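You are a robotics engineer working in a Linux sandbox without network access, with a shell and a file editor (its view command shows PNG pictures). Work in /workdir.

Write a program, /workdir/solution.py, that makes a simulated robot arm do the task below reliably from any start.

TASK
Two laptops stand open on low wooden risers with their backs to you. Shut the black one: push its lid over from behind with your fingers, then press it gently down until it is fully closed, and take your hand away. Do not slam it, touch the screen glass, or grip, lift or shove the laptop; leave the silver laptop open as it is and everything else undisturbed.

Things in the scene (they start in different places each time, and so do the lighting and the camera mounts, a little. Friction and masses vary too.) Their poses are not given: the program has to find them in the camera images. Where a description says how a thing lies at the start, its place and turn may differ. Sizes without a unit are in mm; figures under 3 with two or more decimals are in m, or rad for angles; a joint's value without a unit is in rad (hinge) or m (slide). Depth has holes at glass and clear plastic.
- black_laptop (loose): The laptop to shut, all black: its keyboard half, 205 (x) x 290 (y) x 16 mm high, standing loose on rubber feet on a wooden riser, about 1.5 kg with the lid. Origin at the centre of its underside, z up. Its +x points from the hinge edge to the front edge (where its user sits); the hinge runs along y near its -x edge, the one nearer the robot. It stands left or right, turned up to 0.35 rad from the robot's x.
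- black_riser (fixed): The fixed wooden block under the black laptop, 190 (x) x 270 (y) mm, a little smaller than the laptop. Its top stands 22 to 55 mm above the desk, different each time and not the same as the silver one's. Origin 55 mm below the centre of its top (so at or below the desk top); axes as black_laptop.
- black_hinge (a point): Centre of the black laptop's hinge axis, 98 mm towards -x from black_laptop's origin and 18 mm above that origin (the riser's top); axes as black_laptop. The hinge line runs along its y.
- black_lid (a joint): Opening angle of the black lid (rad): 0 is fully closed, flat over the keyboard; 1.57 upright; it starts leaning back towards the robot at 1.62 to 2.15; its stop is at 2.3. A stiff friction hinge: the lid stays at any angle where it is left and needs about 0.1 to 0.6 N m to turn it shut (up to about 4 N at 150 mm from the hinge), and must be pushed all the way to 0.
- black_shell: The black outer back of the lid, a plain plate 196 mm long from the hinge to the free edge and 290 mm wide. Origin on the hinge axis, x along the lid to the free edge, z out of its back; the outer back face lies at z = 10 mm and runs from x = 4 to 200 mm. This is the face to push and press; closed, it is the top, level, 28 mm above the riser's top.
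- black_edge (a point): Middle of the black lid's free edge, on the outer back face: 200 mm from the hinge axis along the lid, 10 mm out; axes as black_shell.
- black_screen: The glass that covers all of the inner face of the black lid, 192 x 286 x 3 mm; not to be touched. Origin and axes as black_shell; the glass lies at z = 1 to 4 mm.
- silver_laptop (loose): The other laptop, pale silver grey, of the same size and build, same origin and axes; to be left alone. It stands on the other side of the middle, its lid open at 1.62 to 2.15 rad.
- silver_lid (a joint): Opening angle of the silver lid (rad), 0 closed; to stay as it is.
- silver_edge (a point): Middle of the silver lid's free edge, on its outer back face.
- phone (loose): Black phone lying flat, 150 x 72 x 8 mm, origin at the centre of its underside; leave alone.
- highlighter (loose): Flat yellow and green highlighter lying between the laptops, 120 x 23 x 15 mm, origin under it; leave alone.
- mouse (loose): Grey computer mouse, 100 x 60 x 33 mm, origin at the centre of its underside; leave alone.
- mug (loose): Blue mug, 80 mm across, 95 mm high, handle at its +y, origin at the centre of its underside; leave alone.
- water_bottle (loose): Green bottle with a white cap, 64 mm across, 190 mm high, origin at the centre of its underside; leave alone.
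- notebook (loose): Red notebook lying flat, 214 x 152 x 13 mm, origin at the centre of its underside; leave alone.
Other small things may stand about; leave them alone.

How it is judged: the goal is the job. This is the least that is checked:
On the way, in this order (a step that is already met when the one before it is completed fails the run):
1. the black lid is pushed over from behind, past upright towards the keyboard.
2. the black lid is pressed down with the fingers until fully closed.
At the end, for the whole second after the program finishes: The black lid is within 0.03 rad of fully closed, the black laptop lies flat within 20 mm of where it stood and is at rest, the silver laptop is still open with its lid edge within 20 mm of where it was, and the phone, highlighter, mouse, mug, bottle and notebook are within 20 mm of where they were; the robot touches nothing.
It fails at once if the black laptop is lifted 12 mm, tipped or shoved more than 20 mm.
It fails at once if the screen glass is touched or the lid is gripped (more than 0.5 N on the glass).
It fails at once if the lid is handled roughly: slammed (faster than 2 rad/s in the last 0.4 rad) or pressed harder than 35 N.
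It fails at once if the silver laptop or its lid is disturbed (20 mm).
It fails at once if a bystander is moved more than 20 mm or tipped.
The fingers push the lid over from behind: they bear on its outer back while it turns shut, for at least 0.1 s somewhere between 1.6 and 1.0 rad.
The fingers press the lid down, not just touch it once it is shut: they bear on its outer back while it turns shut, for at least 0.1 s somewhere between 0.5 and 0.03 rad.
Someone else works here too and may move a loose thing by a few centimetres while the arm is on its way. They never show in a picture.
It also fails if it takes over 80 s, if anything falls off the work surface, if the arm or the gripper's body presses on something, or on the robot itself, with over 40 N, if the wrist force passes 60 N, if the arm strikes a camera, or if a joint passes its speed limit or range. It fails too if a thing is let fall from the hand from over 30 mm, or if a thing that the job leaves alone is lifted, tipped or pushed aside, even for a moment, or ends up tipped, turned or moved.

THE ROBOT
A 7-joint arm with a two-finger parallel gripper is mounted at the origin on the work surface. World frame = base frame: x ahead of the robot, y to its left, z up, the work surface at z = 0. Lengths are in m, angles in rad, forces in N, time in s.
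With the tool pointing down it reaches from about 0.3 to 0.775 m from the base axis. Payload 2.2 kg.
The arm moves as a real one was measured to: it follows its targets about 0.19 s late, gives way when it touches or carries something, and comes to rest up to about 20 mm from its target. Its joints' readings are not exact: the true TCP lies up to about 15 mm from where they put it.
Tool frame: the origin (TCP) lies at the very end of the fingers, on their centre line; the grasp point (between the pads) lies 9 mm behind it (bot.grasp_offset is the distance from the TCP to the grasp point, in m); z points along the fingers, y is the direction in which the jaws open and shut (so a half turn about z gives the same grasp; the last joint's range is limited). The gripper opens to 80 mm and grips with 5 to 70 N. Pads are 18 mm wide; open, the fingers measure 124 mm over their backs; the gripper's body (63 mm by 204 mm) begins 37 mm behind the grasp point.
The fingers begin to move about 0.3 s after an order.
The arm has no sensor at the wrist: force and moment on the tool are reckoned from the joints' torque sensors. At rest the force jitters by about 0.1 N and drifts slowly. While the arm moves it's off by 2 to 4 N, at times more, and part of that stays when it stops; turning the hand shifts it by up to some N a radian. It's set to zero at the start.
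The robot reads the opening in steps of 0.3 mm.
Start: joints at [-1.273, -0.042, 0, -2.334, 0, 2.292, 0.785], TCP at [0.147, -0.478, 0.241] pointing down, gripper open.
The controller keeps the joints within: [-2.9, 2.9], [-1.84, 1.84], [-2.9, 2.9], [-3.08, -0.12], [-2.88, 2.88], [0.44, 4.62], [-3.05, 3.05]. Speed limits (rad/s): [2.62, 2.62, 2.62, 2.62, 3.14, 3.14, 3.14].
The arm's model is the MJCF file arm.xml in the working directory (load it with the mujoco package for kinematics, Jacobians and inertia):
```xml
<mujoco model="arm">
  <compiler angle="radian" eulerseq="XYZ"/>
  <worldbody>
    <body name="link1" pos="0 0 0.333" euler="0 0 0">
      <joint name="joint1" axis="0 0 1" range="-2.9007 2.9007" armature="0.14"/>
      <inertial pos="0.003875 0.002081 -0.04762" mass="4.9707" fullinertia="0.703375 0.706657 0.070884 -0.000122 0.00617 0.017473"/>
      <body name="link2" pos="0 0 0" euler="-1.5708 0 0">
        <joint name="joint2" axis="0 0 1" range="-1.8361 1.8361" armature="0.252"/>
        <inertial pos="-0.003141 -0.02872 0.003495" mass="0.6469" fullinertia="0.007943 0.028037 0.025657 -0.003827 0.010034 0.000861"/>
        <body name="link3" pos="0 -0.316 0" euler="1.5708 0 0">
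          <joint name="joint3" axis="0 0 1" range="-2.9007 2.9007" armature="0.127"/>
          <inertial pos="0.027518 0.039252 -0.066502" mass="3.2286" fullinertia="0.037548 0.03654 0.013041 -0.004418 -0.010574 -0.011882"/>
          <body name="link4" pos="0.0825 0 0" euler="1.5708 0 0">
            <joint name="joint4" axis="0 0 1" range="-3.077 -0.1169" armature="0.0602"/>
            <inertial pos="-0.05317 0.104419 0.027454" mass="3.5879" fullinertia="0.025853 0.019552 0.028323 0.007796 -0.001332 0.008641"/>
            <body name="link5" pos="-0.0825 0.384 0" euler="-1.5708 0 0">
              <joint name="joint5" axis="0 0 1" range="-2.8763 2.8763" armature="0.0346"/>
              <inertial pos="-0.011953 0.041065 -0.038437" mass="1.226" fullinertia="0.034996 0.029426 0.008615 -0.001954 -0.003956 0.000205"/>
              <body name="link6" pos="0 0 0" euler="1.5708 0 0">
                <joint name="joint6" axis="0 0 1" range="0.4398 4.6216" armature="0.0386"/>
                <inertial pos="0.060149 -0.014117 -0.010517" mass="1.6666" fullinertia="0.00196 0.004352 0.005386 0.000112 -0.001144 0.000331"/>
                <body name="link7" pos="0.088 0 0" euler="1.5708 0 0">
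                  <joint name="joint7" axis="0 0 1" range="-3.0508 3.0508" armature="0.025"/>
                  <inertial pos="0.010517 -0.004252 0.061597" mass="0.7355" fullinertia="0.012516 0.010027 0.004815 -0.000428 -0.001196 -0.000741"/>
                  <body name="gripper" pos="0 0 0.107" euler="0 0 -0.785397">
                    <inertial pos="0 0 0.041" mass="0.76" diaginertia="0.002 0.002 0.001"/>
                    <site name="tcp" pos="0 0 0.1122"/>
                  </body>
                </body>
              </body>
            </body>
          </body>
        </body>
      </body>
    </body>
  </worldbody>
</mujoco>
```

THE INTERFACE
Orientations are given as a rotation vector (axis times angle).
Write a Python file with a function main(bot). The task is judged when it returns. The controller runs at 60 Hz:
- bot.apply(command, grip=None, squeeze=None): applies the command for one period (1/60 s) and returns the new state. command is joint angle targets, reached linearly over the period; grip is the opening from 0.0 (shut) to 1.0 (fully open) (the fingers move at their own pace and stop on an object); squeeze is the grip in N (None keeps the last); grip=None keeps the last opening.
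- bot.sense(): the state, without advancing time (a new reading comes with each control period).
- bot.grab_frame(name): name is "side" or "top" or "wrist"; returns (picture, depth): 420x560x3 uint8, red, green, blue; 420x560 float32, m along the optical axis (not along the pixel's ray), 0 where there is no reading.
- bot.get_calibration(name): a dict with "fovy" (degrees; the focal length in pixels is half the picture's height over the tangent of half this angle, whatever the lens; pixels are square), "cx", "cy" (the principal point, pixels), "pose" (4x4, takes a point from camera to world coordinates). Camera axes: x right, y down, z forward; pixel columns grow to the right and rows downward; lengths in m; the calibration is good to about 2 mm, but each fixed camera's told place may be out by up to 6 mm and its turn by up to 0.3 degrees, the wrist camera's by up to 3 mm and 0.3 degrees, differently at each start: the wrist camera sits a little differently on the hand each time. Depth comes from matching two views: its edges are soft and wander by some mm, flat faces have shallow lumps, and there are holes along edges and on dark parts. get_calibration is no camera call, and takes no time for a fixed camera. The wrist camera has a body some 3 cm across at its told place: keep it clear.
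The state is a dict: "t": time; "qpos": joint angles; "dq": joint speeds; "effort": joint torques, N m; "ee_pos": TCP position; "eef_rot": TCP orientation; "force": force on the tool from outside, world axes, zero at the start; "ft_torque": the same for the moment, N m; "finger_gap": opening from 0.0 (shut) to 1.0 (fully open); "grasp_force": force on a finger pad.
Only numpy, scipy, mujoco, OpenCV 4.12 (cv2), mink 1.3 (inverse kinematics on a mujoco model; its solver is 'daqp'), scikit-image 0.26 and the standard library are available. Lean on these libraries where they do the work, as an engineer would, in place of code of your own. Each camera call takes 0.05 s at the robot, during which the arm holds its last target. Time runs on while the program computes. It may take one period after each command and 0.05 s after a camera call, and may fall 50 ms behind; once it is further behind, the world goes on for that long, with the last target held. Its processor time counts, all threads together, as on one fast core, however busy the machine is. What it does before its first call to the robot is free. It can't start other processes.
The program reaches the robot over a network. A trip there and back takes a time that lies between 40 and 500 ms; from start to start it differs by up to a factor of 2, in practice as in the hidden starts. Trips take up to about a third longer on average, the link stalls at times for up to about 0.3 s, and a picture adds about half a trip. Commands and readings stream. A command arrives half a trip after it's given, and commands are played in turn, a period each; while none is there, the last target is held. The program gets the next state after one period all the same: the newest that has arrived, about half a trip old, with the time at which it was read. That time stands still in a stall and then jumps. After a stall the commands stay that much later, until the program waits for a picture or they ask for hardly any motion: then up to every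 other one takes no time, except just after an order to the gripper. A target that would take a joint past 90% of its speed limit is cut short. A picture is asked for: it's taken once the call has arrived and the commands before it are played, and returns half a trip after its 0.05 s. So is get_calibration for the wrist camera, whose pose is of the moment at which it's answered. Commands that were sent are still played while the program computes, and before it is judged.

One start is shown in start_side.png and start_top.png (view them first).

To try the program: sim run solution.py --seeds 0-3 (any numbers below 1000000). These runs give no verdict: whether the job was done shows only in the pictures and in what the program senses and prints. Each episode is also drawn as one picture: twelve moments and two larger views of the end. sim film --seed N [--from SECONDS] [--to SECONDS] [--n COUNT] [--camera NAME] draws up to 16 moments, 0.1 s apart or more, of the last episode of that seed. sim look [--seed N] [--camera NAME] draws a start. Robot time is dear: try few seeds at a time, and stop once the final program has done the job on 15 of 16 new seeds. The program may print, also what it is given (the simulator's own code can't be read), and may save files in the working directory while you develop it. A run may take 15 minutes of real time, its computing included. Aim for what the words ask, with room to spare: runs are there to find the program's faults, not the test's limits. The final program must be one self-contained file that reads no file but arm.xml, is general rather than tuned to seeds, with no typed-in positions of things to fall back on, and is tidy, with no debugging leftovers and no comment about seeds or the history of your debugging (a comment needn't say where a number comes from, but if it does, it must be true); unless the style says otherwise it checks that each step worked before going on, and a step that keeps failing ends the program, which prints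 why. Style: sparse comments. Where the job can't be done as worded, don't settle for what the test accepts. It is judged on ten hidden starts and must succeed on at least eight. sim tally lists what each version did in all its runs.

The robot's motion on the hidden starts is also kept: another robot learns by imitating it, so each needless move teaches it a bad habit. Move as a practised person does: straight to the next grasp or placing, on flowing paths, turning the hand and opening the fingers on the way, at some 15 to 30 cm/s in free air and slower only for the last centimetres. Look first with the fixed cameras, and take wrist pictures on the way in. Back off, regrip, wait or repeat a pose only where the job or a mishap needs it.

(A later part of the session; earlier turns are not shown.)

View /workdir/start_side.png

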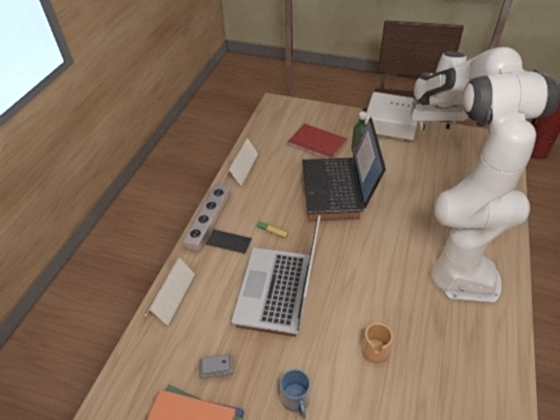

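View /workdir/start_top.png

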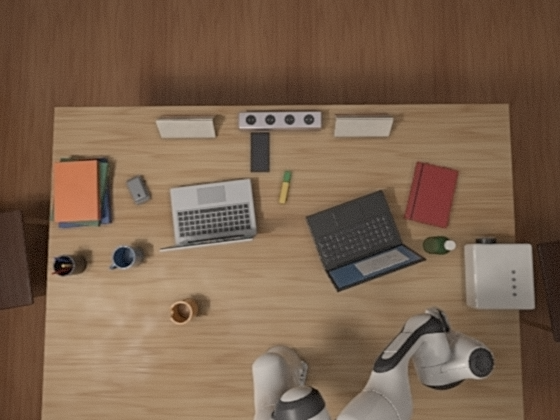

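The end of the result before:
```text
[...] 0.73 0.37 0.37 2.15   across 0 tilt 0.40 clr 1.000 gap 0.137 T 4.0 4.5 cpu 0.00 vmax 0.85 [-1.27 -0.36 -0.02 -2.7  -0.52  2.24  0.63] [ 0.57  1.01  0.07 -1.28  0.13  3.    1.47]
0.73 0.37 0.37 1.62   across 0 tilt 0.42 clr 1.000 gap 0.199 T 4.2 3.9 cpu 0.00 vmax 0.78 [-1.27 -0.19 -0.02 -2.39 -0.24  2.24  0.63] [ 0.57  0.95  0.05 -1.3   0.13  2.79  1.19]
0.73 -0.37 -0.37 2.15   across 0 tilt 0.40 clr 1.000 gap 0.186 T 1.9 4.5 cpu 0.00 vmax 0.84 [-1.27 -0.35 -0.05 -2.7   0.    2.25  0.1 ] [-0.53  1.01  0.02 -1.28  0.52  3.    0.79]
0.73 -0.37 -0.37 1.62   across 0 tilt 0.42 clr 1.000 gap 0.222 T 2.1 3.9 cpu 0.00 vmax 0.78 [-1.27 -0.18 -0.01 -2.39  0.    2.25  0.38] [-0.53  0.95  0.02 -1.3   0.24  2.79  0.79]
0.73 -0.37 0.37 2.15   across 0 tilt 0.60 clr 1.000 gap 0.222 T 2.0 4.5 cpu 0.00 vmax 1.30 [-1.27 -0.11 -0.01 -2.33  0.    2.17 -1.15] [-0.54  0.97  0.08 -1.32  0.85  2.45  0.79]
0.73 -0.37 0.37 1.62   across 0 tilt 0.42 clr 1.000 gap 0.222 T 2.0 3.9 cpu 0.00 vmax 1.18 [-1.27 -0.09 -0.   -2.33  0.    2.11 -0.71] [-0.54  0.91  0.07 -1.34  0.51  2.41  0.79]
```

```bash
cd /workdir; mkdir -p logs; cat > tail_dev.py <<'E'


_main = main
def main(bot):
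    import pickle
    class P:
        def __init__(s): s.log=[]; s.frames=[]; s.cal={}
        def apply(s,q,**k):
            st=bot.apply(q,**k); s.log.append((np.array(q),st)); return st
        def sense(s): return bot.sense()
        def get_calibration(s,n): s.cal[n]=bot.get_calibration(n); s.cal[n+'_s']=bot.sense(); return s.cal[n]
        def grab_frame(s,n):
            f=bot.grab_frame(n); s.frames.append((n,f,len(s.log),bot.sense())); return f
    p=P()
    try: _main(p)
    finally:
        p.grab_frame('top'); p.get_calibration('side'); p.grab_frame('side')
        tag='%05d'%(int(p.cal['top']['pose'][0,3]*1e7)%100000)
        print('tag',tag)
        pickle.dump((p.log,p.frames,p.cal),open(f'logs/{tag}.pkl','wb'))
E
cat solution.py tail_dev.py > dev.py; sim run dev.py --seeds 0-2 --film; ls pics logs
```

```text
seed 0: ran (17.4 s, 0.12 s of it while the program computed)
  peaks (forces smoothed over 0.04 s; joint_speed as a share of its limit): {'wrist_N': 16.92, 'joint_speed': 0.3}
  printed:
    from the top: hinge [0.399 0.346 0.041], yaw -0.35, lid 1.932
    from the wrist: hinge [0.398 0.352 0.053], yaw -0.36, lid 1.932
    0 0.6
    (np.float64(-0.00016119098647718306), np.float64(-0.0003329003658792077))
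    tag 95756
seed 1: ran (15.39 s, 0.12 s of it while the program computed)
  peaks (forces smoothed over 0.04 s; joint_speed as a share of its limit): {'wrist_N': 13.66, 'joint_speed': 0.41}
  printed:
    from the top: hinge [ 0.458 -0.272  0.044], yaw 0.32, lid 1.837
    from the wrist: hinge [ 0.465 -0.291  0.055], yaw 0.31, lid 1.858
    0 0.6
    (np.float64(0.00010344476341563576), np.float64(0.001351099087647363))
    tag 20696
seed 2: ran (18.23 s, 0.12 s of it while the program computed)
  peaks (forces smoothed over 0.04 s; joint_speed as a share of its limit): {'wrist_N': 15.87, 'joint_speed': 0.31}
  printed:
    from the top: hinge [0.525 0.182 0.065], yaw -0.28, lid 2.007
    from the wrist: hinge [0.524 0.186 0.079], yaw -0.30, lid 2.016
    0 0.6
    (np.float64(-0.00023562121923534677), np.float64(-0.00042366599911795))
    tag 34990
seed 0 drawn, picture: /workdir/pics/film_9_0.png
seed 1 drawn, picture: /workdir/pics/film_9_1.png
seed 2 drawn, picture: /workdir/pics/film_9_2.png
3 run
logs:
20696.pkl
34990.pkl
95756.pkl

pics:
film_9_0.png
film_9_1.png
film_9_2.png
```

View /workdir/pics/film_9_0.png

```bash
cd /workdir; cat > ana.py <<'E'
import pickle,sys,numpy as np,cv2,solution as S
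np.set_printoptions(precision=1,suppress=True,linewidth=200)
K=S.Kinematics();rows=[]
for tag in sys.argv[2:]:
    log,fr,cal=pickle.load(open(f'logs/{tag}.pkl','rb'))
    print(tag,[(f[0],f[2],round(f[3]['t'],2)) for f in fr])
    for i in range(fr[1][2]-24,len(log),int(sys.argv[1])):
        q,s=log[i];c=K.pose(q)[:3,3]
        print(i,'%.2f'%s['t'],c*1e3,s['ee_pos']*1e3,(s['ee_pos']-c)*1e3,s['force'])
    r=[]
    for n,(im,d),_,_ in fr[1:3]:
        r+=[im[...,::-1],cv2.applyColorMap((np.clip(d/.5,0,1)*255).astype('u1'),cv2.COLORMAP_TURBO)]
    rows.append(np.hstack(r))
cv2.imwrite('w.png',np.vstack(rows))
E
python ana.py 10 95756 20696 34990
```

View /workdir/w.png

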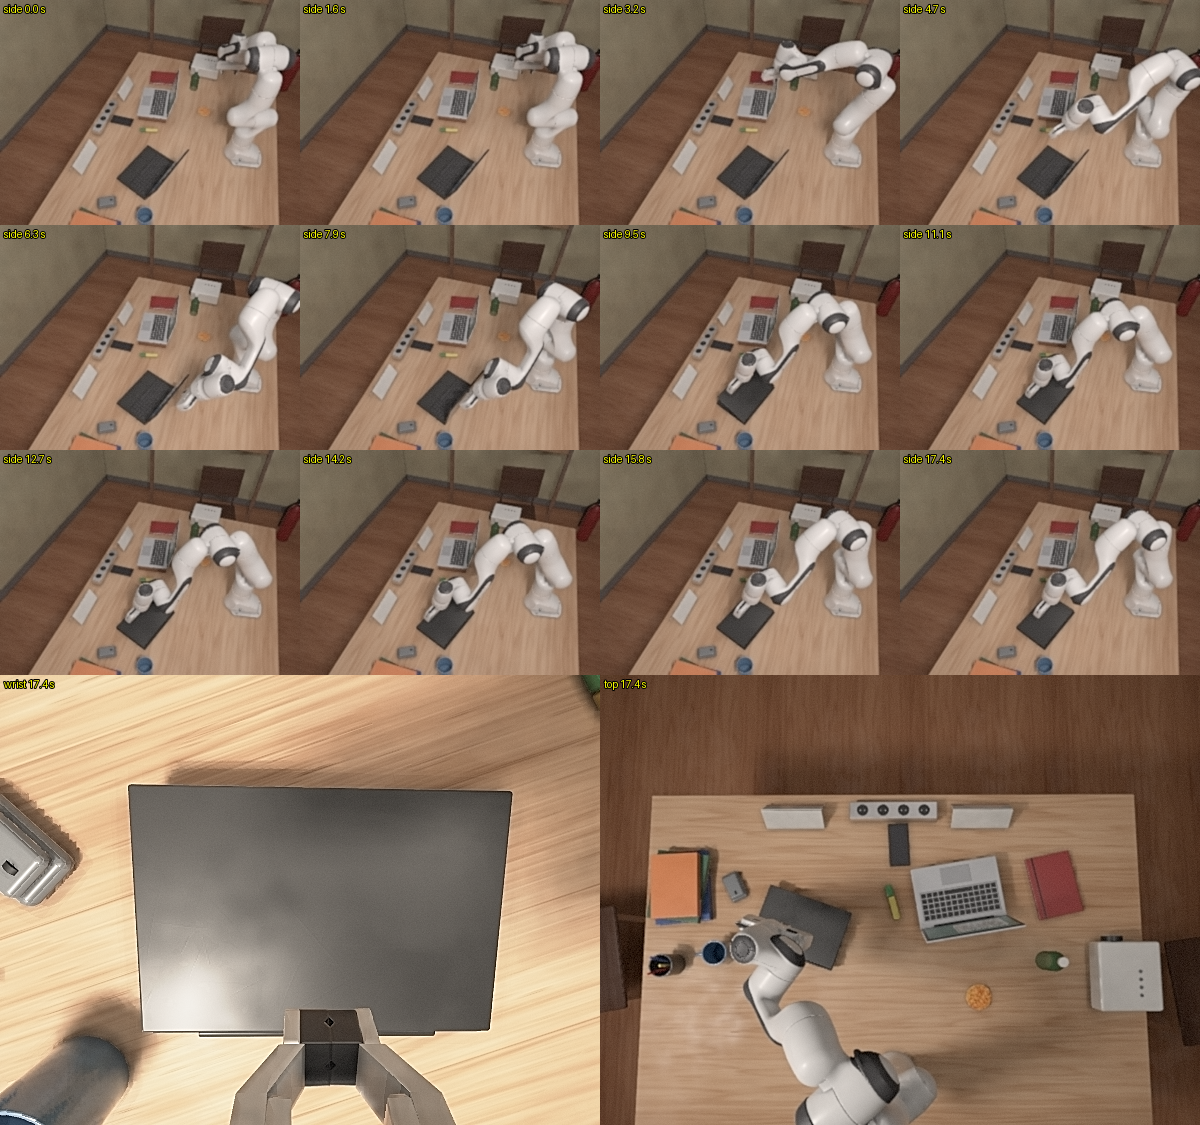

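```text
95756 [('top', 0, 0.33), ('wrist', 281, 5.93), ('wrist', 799, 15.07), ('top', 799, 15.48), ('side', 799, 15.97)]
257 5.05 [287.4 384.2 303.6] [374.1 297.8 315.2] [ 86.7 -86.4  11.6] [-2.7 -2.4 -2.6]
267 5.22 [278.3 390.5 300.6] [341.3 332.6 310.6] [ 63.  -57.9  10. ] [-3.  -2.4 -2. ]
277 5.40 [277.4 391.2 300.2] [307.4 362.8 304.2] [ 30.  -28.3   4. ] [-3.6 -2.  -3.5]
287 6.04 [277.4 391.2 299.3] [275.7 388.7 293.1] [-1.7 -2.5 -6.3] [-4.9 -2.1 -3.8]
297 6.22 [277.5 391.9 287.8] [275.8 388.8 293.2] [-1.7 -3.2  5.4] [-5.  -1.8 -4.1]
307 6.35 [280.6 392.7 259.8] [275.8 388.8 293.2] [-4.7 -4.  33.4] [-4.9 -1.7 -4.1]
317 6.56 [291.9 390.4 229.2] [276.  388.7 292.9] [-15.9  -1.7  63.7] [-5.2 -1.9 -3.8]
327 6.72 [306.5 385.8 216. ] [277.2 388.4 287.8] [-29.3   2.6  71.8] [-5. -1. -2.]
337 6.89 [319.  381.3 212.6] [280.6 389.1 266.6] [-38.4   7.7  54. ] [-5.8 -0.7 -0.9]
347 7.00 [330.9 376.9 215.9] [285.9 388.4 245.3] [-45.   11.5  29.4] [-6.2 -1.4 -3.2]
357 7.22 [344.2 372.  221.7] [302.6 382.4 212.3] [-41.7  10.4  -9.4] [-5.2 -0.7 -3.7]
367 7.39 [361.8 365.4 226.9] [315.1 376.2 206.2] [-46.6  10.8 -20.7] [-5.6 -1.5 -4.3]
377 7.53 [384.3 357.  230.5] [324.  372.8 208. ] [-60.3  15.8 -22.5] [-7.6 -0.9 -4.6]
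387 7.69 [409.2 347.8 230.5] [331.9 370.4 210.8] [-77.3  22.6 -19.8] [-9.4 -1.2 -3.8]
397 7.88 [433.6 338.7 225.3] [347.8 364.8 215.9] [-85.8  26.2  -9.4] [-9.2 -1.3 -3.5]
407 8.04 [457.  329.9 216.1] [369.4 356.3 221.2] [-87.6  26.3   5.2] [-7.5  1.3 -6.4]
417 8.22 [478.8 321.8 203.1] [394.6 346.6 223.3] [-84.2  24.8  20.2] [-9.   0.6 -5.1]
427 8.38 [498.5 314.5 186.7] [418.2 337.9 221. ] [-80.3  23.4  34.2] [-9.   0.1 -4.1]
437 8.56 [515.5 308.1 167.3] [444.8 328.2 214. ] [-70.8  20.   46.7] [-8.3  1.7 -2.6]
447 8.71 [529.  303.1 146.2] [465.1 320.8 204.9] [-63.9  17.7  58.7] [-7.8  0.8 -1.5]
457 8.87 [537.7 299.8 127.5] [485.1 313.7 192.4] [-52.6  13.8  65. ] [-7.   1.  -0.2]
467 9.06 [543.1 297.8 111.9] [506.7 305.6 173.1] [-36.5   7.8  61.2] [-7.5 -0.6  0.4]
477 9.18 [546.9 296.4  99.3] [517.5 300.9 158.9] [-29.4   4.5  59.6] [-5.5 -0.1  1.5]
487 9.37 [549.4 295.5  89.3] [530.1 295.4 134.8] [-19.3  -0.1  45.4] [-4.2 -0.5  0.4]
497 9.54 [550.9 294.9  81.5] [537.  292.8 116. ] [-13.8  -2.1  34.5] [-5.1 -2.1  0.2]
507 9.72 [551.8 294.6  75.3] [541.7 291.3 101.4] [-10.1  -3.2  26.1] [-5.5 -2.8  0.5]
517 9.89 [552.4 294.3  69.9] [544.8 290.3  90.2] [-7.5 -4.  20.3] [-5.7 -2.4  1.6]
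527 10.03 [552.7 294.2  66. ] [546.4 289.8  83.1] [-6.3 -4.4 17.1] [-6.3 -2.   0.9]
537 10.21 [552.8 294.2  65. ] [547.6 289.4  76.2] [-5.2 -4.8 11.2] [-5.4 -1.5  1. ]
547 10.38 [552.8 294.2  63.3] [548.3 289.2  70.5] [-4.4 -5.   7.2] [-5.3 -1.7  1.2]
557 10.55 [552.8 294.2  61.7] [548.8 289.1  66.3] [-4.  -5.1  4.6] [-5.5 -1.   0.8]
567 10.71 [552.8 294.2  60. ] [549.  289.1  64.2] [-3.8 -5.1  4.2] [-5.2 -1.4  1.1]
577 10.88 [552.8 294.2  58.3] [549.  289.2  63. ] [-3.7 -5.   4.7] [-5.3 -1.3  1.8]
587 11.04 [552.8 294.2  56.7] [549.1 289.1  61.8] [-3.7 -5.1  5.1] [-5.1 -1.3  1.1]
597 11.16 [552.8 294.2  55. ] [549.2 289.2  61.6] [-3.5 -5.1  6.5] [-6.4 -1.9  2.8]
607 11.37 [552.8 294.2  53.3] [549.2 289.2  61.5] [-3.5 -5.   8.2] [-7.  -2.1  3.6]
617 11.54 [552.8 294.2  51.7] [549.2 289.2  61.4] [-3.5 -5.   9.7] [-7.4 -2.3  4.5]
627 11.70 [552.8 294.2  50. ] [549.3 289.2  61.3] [-3.5 -5.  11.3] [-8.  -2.6  5.6]
637 11.89 [552.8 294.2  48.3] [549.3 289.2  61.3] [-3.5 -5.  12.9] [-8.3 -3.   6.8]
647 12.03 [552.8 294.2  46.7] [549.3 289.2  61.2] [-3.5 -5.  14.6] [-8.9 -3.3  7.8]
657 12.22 [552.8 294.2  45. ] [549.3 289.2  61.2] [-3.5 -5.  16.2] [-9.7 -3.4  9. ]
667 12.38 [552.8 294.2  43.3] [549.3 289.3  61.1] [-3.5 -5.  17.8] [-10.3  -3.6  10.2]
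677 12.52 [552.8 294.2  41.7] [549.3 289.2  61.1] [-3.5 -5.  19.4] [-10.6  -4.   10.8]
687 12.72 [552.8 294.2  40.7] [549.3 289.3  61. ] [-3.5 -4.9 20.3] [-11.4  -4.2  12.4]
697 12.88 [552.8 294.2  40.7] [549.3 289.3  61. ] [-3.5 -5.  20.3] [-11.8  -4.5  13.6]
707 13.02 [552.8 294.2  40.7] [549.3 289.3  60.9] [-3.5 -4.9 20.3] [-12.2  -4.8  14.5]
717 13.20 [552.8 294.2  40.8] [549.3 289.3  60.9] [-3.5 -4.9 20.1] [-12.4  -4.9  14.7]
727 13.38 [552.7 294.3  48. ] [549.3 289.3  60.9] [-3.4 -5.  13. ] [-12.4  -4.9  14.6]
737 13.52 [550.9 295.   71.2] [549.3 289.3  60.9] [ -1.6  -5.7 -10.3] [-12.4  -4.9  14.7]
747 13.72 [542.6 298.1 109.6] [549.3 289.3  60.9] [  6.7  -8.9 -48.7] [-12.4  -5.   14.6]
757 13.89 [524.5 304.9 151.8] [549.5 289.4  61.5] [ 25.  -15.5 -90.3] [-9.3 -3.4  3.9]
767 14.05 [501.6 313.4 185.4] [551.1 292.   67.4] [  49.6  -21.4 -117.9] [-5.9 -1.4 -4.6]
777 14.22 [484.7 319.6 204. ] [550.9 301.4  96. ] [  66.2  -18.2 -108. ] [-5.4 -1.9 -4.2]
787 14.37 [478.1 322.  210.4] [541.4 311.2 133.6] [ 63.3 -10.9 -76.8] [-4.3 -1.5 -3.6]
797 14.54 [477.8 322.1 210.7] [519.3 320.2 175.1] [ 41.5  -2.  -35.6] [-5.7 -1.8 -3.1]
20696 [('top', 0, 0.47), ('wrist', 124, 3.72), ('wrist', 600, 12.39), ('top', 600, 13.0), ('side', 600, 13.9)]
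100 2.70 [ 347.7 -310.8  313. ] [ 278.9 -404.8  328.3] [-68.8 -93.9  15.4] [-0.6  3.2  1.5]
110 2.89 [ 349.6 -308.   310. ] [ 314.2 -365.1  328.8] [-35.5 -57.1  18.8] [-1.4  3.5  2.3]
120 3.04 [ 349.8 -307.8  309.7] [ 333.7 -339.4  323.1] [-16.1 -31.6  13.4] [-0.1  4.9  2.6]
130 3.90 [ 349.8 -308.   308.8] [ 348.9 -309.4  306.7] [-0.9 -1.4 -2.1] [-1.5  5.9  2.2]
140 4.05 [ 350.5 -310.3  297.5] [ 348.9 -309.4  306.7] [-1.6  1.   9.2] [-1.5  5.8  2.2]
150 4.20 [ 354.3 -315.4  270.1] [ 348.9 -309.4  306.7] [-5.4  6.  36.6] [-1.5  5.9  2.2]
160 4.40 [ 366.3 -318.7  238.4] [ 348.9 -309.4  306.7] [-17.4   9.3  68.3] [-1.6  5.8  2.2]
170 4.57 [ 381.5 -317.   223.6] [ 349.2 -308.9  304.7] [-32.4   8.2  81.1] [-1.3  6.1  2.2]
180 4.74 [ 394.5 -313.7  219.5] [ 349.7 -309.9  295.5] [-44.8   3.9  76. ] [-1.3  7.1  4. ]
190 4.83 [ 406.9 -309.8  221.5] [ 350.2 -312.   285.3] [-56.7  -2.2  63.8] [-1.4  6.9  5.1]
200 4.96 [ 420.4 -305.4  226.3] [ 354.1 -315.4  261.5] [-66.3 -10.   35.2] [-1.8  4.5  3.5]
210 5.22 [ 438.  -299.8  230.2] [ 373.1 -311.5  218.8] [-64.9 -11.8 -11.3] [-2.   6.6  2.7]
220 5.40 [ 460.5 -292.5  232.2] [ 389.  -308.8  213.5] [-71.5 -16.3 -18.7] [-2.6  5.4  2.8]
230 5.56 [ 485.6 -284.4  230.3] [ 400.7 -306.4  216.3] [-84.9 -22.1 -14. ] [-2.9  5.4  1.4]
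240 5.73 [ 510.1 -276.4  223.4] [ 411.1 -303.2  219.9] [-98.9 -26.8  -3.5] [-6.7  4.8  1. ]
250 5.90 [ 533.3 -268.9  212.7] [ 426.3 -298.1  223.8] [-107.   -29.2   11.1] [-6.7  4.7  0.1]
260 6.07 [ 554.6 -262.   198.3] [ 448.8 -290.8  226.8] [-105.9  -28.8   28.4] [-4.8  4.2  0.6]
270 6.24 [ 573.6 -255.8  180.7] [ 475.1 -282.3  226.2] [-98.5 -26.4  45.5] [-6.   4.5  2.4]
280 6.39 [ 589.7 -250.6  160.3] [ 497.8 -274.9  222.5] [-91.9 -24.3  62.2] [-5.7  4.3  3.6]
290 6.57 [ 601.4 -246.8  139.9] [ 523.4 -266.7  214.1] [-78.  -19.9  74.2] [-2.3  5.4  4. ]
300 6.69 [ 608.7 -244.4  122.3] [ 540.6 -261.2  205.6] [-68.1 -16.8  83.2] [-2.5  5.2  5.9]
310 6.89 [ 613.5 -242.9  107.9] [ 564.8 -253.2  187.3] [-48.7 -10.3  79.4] [-1.   5.7  5. ]
320 7.08 [ 616.8 -241.8   96.4] [ 580.2 -247.9  166.9] [-36.6  -6.1  70.5] [-0.7  5.   4.8]
330 7.24 [ 618.9 -241.1   87.3] [ 592.3 -243.8  146.5] [-26.5  -2.7  59.2] [-0.5  5.9  4.6]
340 7.38 [ 620.1 -240.7   80.1] [ 599.9 -241.4  129.4] [-20.2  -0.7  49.2] [0.2 5.4 4.8]
350 7.58 [ 620.9 -240.5   74.4] [ 607.  -239.5  110.3] [-13.9   1.   35.9] [-0.1  7.   4.6]
360 7.71 [ 621.5 -240.3   69.2] [ 610.4 -238.5   99.9] [-11.1   1.8  30.7] [1.1 6.9 4.3]
370 7.87 [ 621.6 -240.2   66.9] [ 612.9 -237.7   90.1] [-8.7  2.5 23.2] [1.1 6.6 4.2]
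380 8.04 [ 621.7 -240.2   65.5] [ 614.6 -237.2   81.8] [-7.   3.  16.3] [1.1 5.7 4.8]
390 8.23 [ 621.7 -240.2   63.9] [ 615.7 -236.9   74.9] [-6.   3.3 11. ] [0.9 7.1 4.4]
400 8.41 [ 621.7 -240.2   62.2] [ 616.3 -236.8   69.6] [-5.4  3.4  7.4] [0.3 6.7 4.3]
410 8.55 [ 621.7 -240.2   60.5] [ 616.6 -236.7   66.5] [-5.1  3.5  6. ] [-0.1  6.6  4.5]
420 8.73 [ 621.7 -240.2   58.9] [ 616.8 -236.8   65.4] [-4.9  3.4  6.6] [-1.   7.1  5.2]
430 8.87 [ 621.7 -240.2   57.2] [ 616.7 -236.8   65.3] [-4.9  3.4  8.1] [-1.3  7.2  6.1]
440 9.04 [ 621.7 -240.2   55.5] [ 616.8 -236.8   65.2] [-4.9  3.4  9.7] [-1.9  7.3  7. ]
450 9.22 [ 621.7 -240.2   53.9] [ 616.8 -236.8   65.1] [-4.9  3.5 11.3] [-2.4  7.5  8.2]
460 9.38 [ 621.7 -240.2   52.2] [ 616.8 -236.8   65.1] [-4.9  3.4 12.9] [-3.1  7.6  9.3]
470 9.57 [ 621.7 -240.2   50.5] [ 616.8 -236.8   65. ] [-4.9  3.4 14.5] [-3.6  7.9 10.4]
480 9.72 [ 621.7 -240.2   48.9] [ 616.8 -236.8   64.9] [-4.9  3.4 16.1] [-4.1  8.2 11.5]
490 9.91 [ 621.7 -240.2   48.2] [ 616.8 -236.8   64.9] [-4.9  3.4 16.7] [-5.   8.4 12.6]
500 10.06 [ 621.7 -240.2   48.2] [ 616.8 -236.8   64.8] [-4.9  3.4 16.6] [-5.6  8.6 13.6]
510 10.21 [ 621.7 -240.2   48.2] [ 616.8 -236.8   64.8] [-4.9  3.4 16.6] [-5.9  8.8 14.6]
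520 10.36 [ 621.7 -240.2   48.7] [ 616.8 -236.8   64.7] [-4.9  3.4 16. ] [-6.5  8.9 15.5]
530 10.51 [ 621.4 -240.3   58.8] [ 616.8 -236.8   64.7] [-4.6  3.5  5.9] [-6.4  9.  15.6]
540 10.72 [ 618.8 -241.2   85.3] [ 616.8 -236.8   64.7] [ -2.    4.4 -20.6] [-6.5  8.9 15.5]
550 10.88 [ 608.4 -244.6  125.9] [ 616.8 -236.8   64.7] [  8.4   7.8 -61.2] [-6.4  9.  15.5]
560 11.04 [ 588.3 -251.2  167.1] [ 616.8 -236.9   64.8] [  28.5   14.3 -102.3] [-6.1  8.9 13.8]
570 11.23 [ 565.5 -258.5  197.8] [ 617.  -237.    65.3] [  51.5   21.5 -132.5] [-3.7  8.1  6.9]
580 11.38 [ 550.3 -263.4  213.7] [ 618.8 -238.5   69.8] [  68.5   24.9 -144. ] [ 0.2  7.2 -0.6]
590 11.57 [ 545.6 -264.9  218.1] [ 621.8 -245.9   99.7] [  76.1   19.  -118.4] [ 1.7  7.1 -2.1]
34990 [('top', 0, 0.43), ('wrist', 229, 5.61), ('wrist', 764, 15.24), ('top', 764, 15.98), ('side', 764, 16.65)]
205 4.45 [396.4 209.5 320.8] [460.9  58.5 329.2] [  64.5 -151.     8.4] [1.3 0.6 0.9]
215 4.62 [389.6 220.3 318. ] [449.4 104.1 327.3] [  59.9 -116.2    9.3] [ 1.4 -0.6  0.5]
225 4.73 [388.8 221.5 317.6] [438.8 135.2 325.3] [ 50.  -86.3   7.7] [ 1.8 -0.2  0.7]
235 5.73 [388.8 221.5 316.8] [392.5 221.7 312.1] [ 3.8  0.2 -4.7] [-0.3 -0.   1.7]
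245 5.93 [389.  222.3 305.2] [392.5 221.7 312.1] [ 3.5 -0.6  6.9] [-0.3 -0.   1.7]
255 6.09 [391.7 223.2 278.9] [392.5 221.7 312.1] [ 0.8 -1.5 33.2] [-0.4  0.1  1.7]
265 6.23 [399.2 222.7 254.3] [392.5 221.7 312.1] [-6.7 -1.  57.8] [-0.3 -0.1  1.6]
275 6.42 [410.5 220.3 239.8] [392.6 221.7 311.6] [-17.9   1.4  71.8] [-0.2  0.2  2.1]
285 6.59 [424.2 216.5 232.6] [391.9 220.8 304.8] [-32.3   4.4  72.2] [-1.   1.2  3. ]
295 6.76 [436.7 212.7 232. ] [392.1 220.2 283.5] [-44.6   7.4  51.6] [0.4 1.  1.9]
305 6.92 [448.5 209.1 238.9] [395.4 219.6 258.1] [-53.   10.5  19.2] [-0.8  1.9  1.7]
315 7.11 [463.5 204.5 245.6] [403.5 215.5 235.5] [-60.   11.1 -10.1] [-2.6  1.1  1.1]
325 7.22 [483.3 198.3 252.1] [412.7 212.6 229.8] [-70.7  14.3 -22.3] [-3.2  1.7  0.9]
335 7.33 [507.9 190.8 256.4] [421.3 210.5 228.2] [-86.6  19.7 -28.2] [-3.1  1.8  0.6]
345 7.61 [533.3 182.9 256.8] [440.9 206.1 233. ] [-92.4  23.2 -23.9] [-5.6  1.5 -1.1]
355 7.75 [557.2 175.5 252.4] [450.3 203.  237.5] [-106.9   27.5  -15. ] [-4.8  2.1 -2.9]
365 7.91 [580.6 168.3 243.9] [467.1 197.7 243.7] [-113.5   29.4   -0.3] [-4.5  1.9 -3. ]
375 8.10 [603.1 161.3 231.5] [494.1 189.3 249.5] [-109.1   28.    17.9] [-4.4  2.8 -0.9]
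385 8.28 [623.6 155.  215.7] [520.2 181.3 250.5] [-103.4   26.3   34.9] [-5.   2.6 -0.2]
395 8.40 [641.4 149.5 196.7] [538.2 175.8 249.1] [-103.2   26.3   52.4] [-4.   2.9  0.4]
405 8.57 [655.8 145.  175.7] [561.8 168.6 244.1] [-93.9  23.6  68.4] [-4.5  1.8  0.9]
415 8.70 [665.4 142.1 156.5] [580.8 162.8 237.3] [-84.6  20.8  80.8] [-3.8  2.   2.1]
425 8.93 [671.3 140.2 140.3] [611.6 153.6 219.9] [-59.7  13.3  79.6] [-1.   1.2  3.1]
435 9.10 [675.4 139.  127.3] [633.2 147.1 201.4] [-42.2   8.2  74.1] [-0.9  1.9  4.8]
445 9.27 [678.1 138.1 116.9] [649.  142.4 179.6] [-29.1   4.3  62.6] [0.  0.5 3.1]
455 9.43 [679.7 137.6 108.7] [659.9 139.5 158. ] [-19.9   1.9  49.3] [-0.4  0.4  3.8]
465 9.59 [680.8 137.3 102.3] [666.8 137.9 141. ] [-14.    0.6  38.7] [-0.8  0.3  3.6]
475 9.74 [681.4 137.1  96.8] [670.9 136.9 128.1] [-10.5  -0.2  31.3] [0.5 0.8 3.2]
485 9.93 [681.8 137.   92.4] [673.8 136.1 116.6] [-8.  -0.9 24.2] [-0.1  0.6  1.9]
495 10.07 [681.9 137.   91.4] [675.2 135.6 109.7] [-6.7 -1.3 18.3] [0.6 1.  2. ]
505 10.19 [681.9 137.   89.7] [675.9 135.4 105.4] [-6.  -1.6 15.7] [0.9 0.7 2. ]
515 10.37 [681.9 137.   88.1] [676.5 135.1  99.8] [-5.4 -1.9 11.7] [0.8 0.6 2.1]
525 10.58 [681.9 137.   86.4] [677.3 134.9  93.3] [-4.6 -2.1  6.9] [0.7 0.4 2.1]
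535 10.78 [681.9 137.   84.7] [677.6 134.8  90.3] [-4.3 -2.2  5.6] [1.1 1.2 2.3]
545 10.93 [681.9 137.   83.1] [677.7 134.8  89.2] [-4.2 -2.1  6.2] [1.1 0.5 2. ]
555 11.07 [681.9 137.   81.4] [677.7 134.8  88.5] [-4.2 -2.2  7.1] [1.2 0.4 3. ]
565 11.25 [681.9 137.   79.7] [677.9 134.9  88.3] [-4.  -2.1  8.6] [0.5 0.5 3.6]
575 11.40 [681.9 137.   78.1] [677.9 134.9  88.2] [-4.  -2.1 10.1] [0.1 0.2 4.8]
585 11.57 [681.9 137.   76.4] [677.9 134.9  88.1] [-4.  -2.1 11.7] [-0.6 -0.   5.8]
595 11.76 [681.9 137.   74.7] [678.  134.9  88.1] [-3.9 -2.1 13.3] [-1.2 -0.1  6.9]
605 11.93 [681.9 137.   73.1] [678.  134.9  88. ] [-3.9 -2.1 14.9] [-1.7 -0.2  8. ]
615 12.08 [681.9 137.   71.4] [678.  134.9  87.9] [-3.9 -2.1 16.5] [-2.2 -0.4  8.9]
625 12.22 [681.9 137.   69.7] [678.  134.9  87.9] [-3.9 -2.1 18.1] [-2.6 -0.4  9.8]
635 12.34 [681.9 137.   68.1] [678.  134.9  87.8] [-3.9 -2.1 19.8] [-3.  -0.6 10.4]
645 12.57 [681.9 137.   66.4] [678.  134.9  87.8] [-3.9 -2.1 21.4] [-3.8 -0.8 11.7]
655 12.72 [681.9 137.   65.9] [678.  134.9  87.7] [-3.9 -2.1 21.8] [-4.3 -0.9 12.7]
665 12.93 [681.9 137.   65.9] [678.  134.9  87.7] [-3.9 -2.1 21.8] [-5.2 -1.1 14. ]
675 13.10 [681.9 137.   65.9] [678.  134.9  87.6] [-3.9 -2.  21.7] [-5.8 -1.2 15.1]
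685 13.24 [681.9 137.   66.7] [678.  134.9  87.6] [-3.9 -2.1 20.8] [-6.5 -1.3 15.8]
695 13.44 [681.6 137.1  78.4] [678.  134.9  87.6] [-3.6 -2.1  9.1] [-6.4 -1.4 15.9]
705 13.60 [678.4 138.1 106.6] [678.  134.9  87.6] [ -0.4  -3.2 -19. ] [-6.5 -1.4 16. ]
715 13.77 [667.  141.6 147.9] [678.  134.9  87.6] [ 11.   -6.7 -60.3] [-6.3 -1.3 15.7]
725 13.93 [646.  148.1 188.6] [678.1 135.   87.8] [  32.   -13.2 -100.8] [-4.9 -1.3 11. ]
735 14.11 [623.6 155.  217.7] [678.7 135.2  89.8] [  55.2  -19.8 -127.8] [-0.  -0.1 -1.2]
745 14.27 [609.3 159.4 232.4] [682.6 137.7 107.4] [  73.3  -21.7 -125. ] [ 0.2  0.6 -3.5]
755 14.36 [605.5 160.6 235.9] [682.3 140.3 126.2] [  76.8  -20.3 -109.7] [ 0.7  0.2 -2.5]
```

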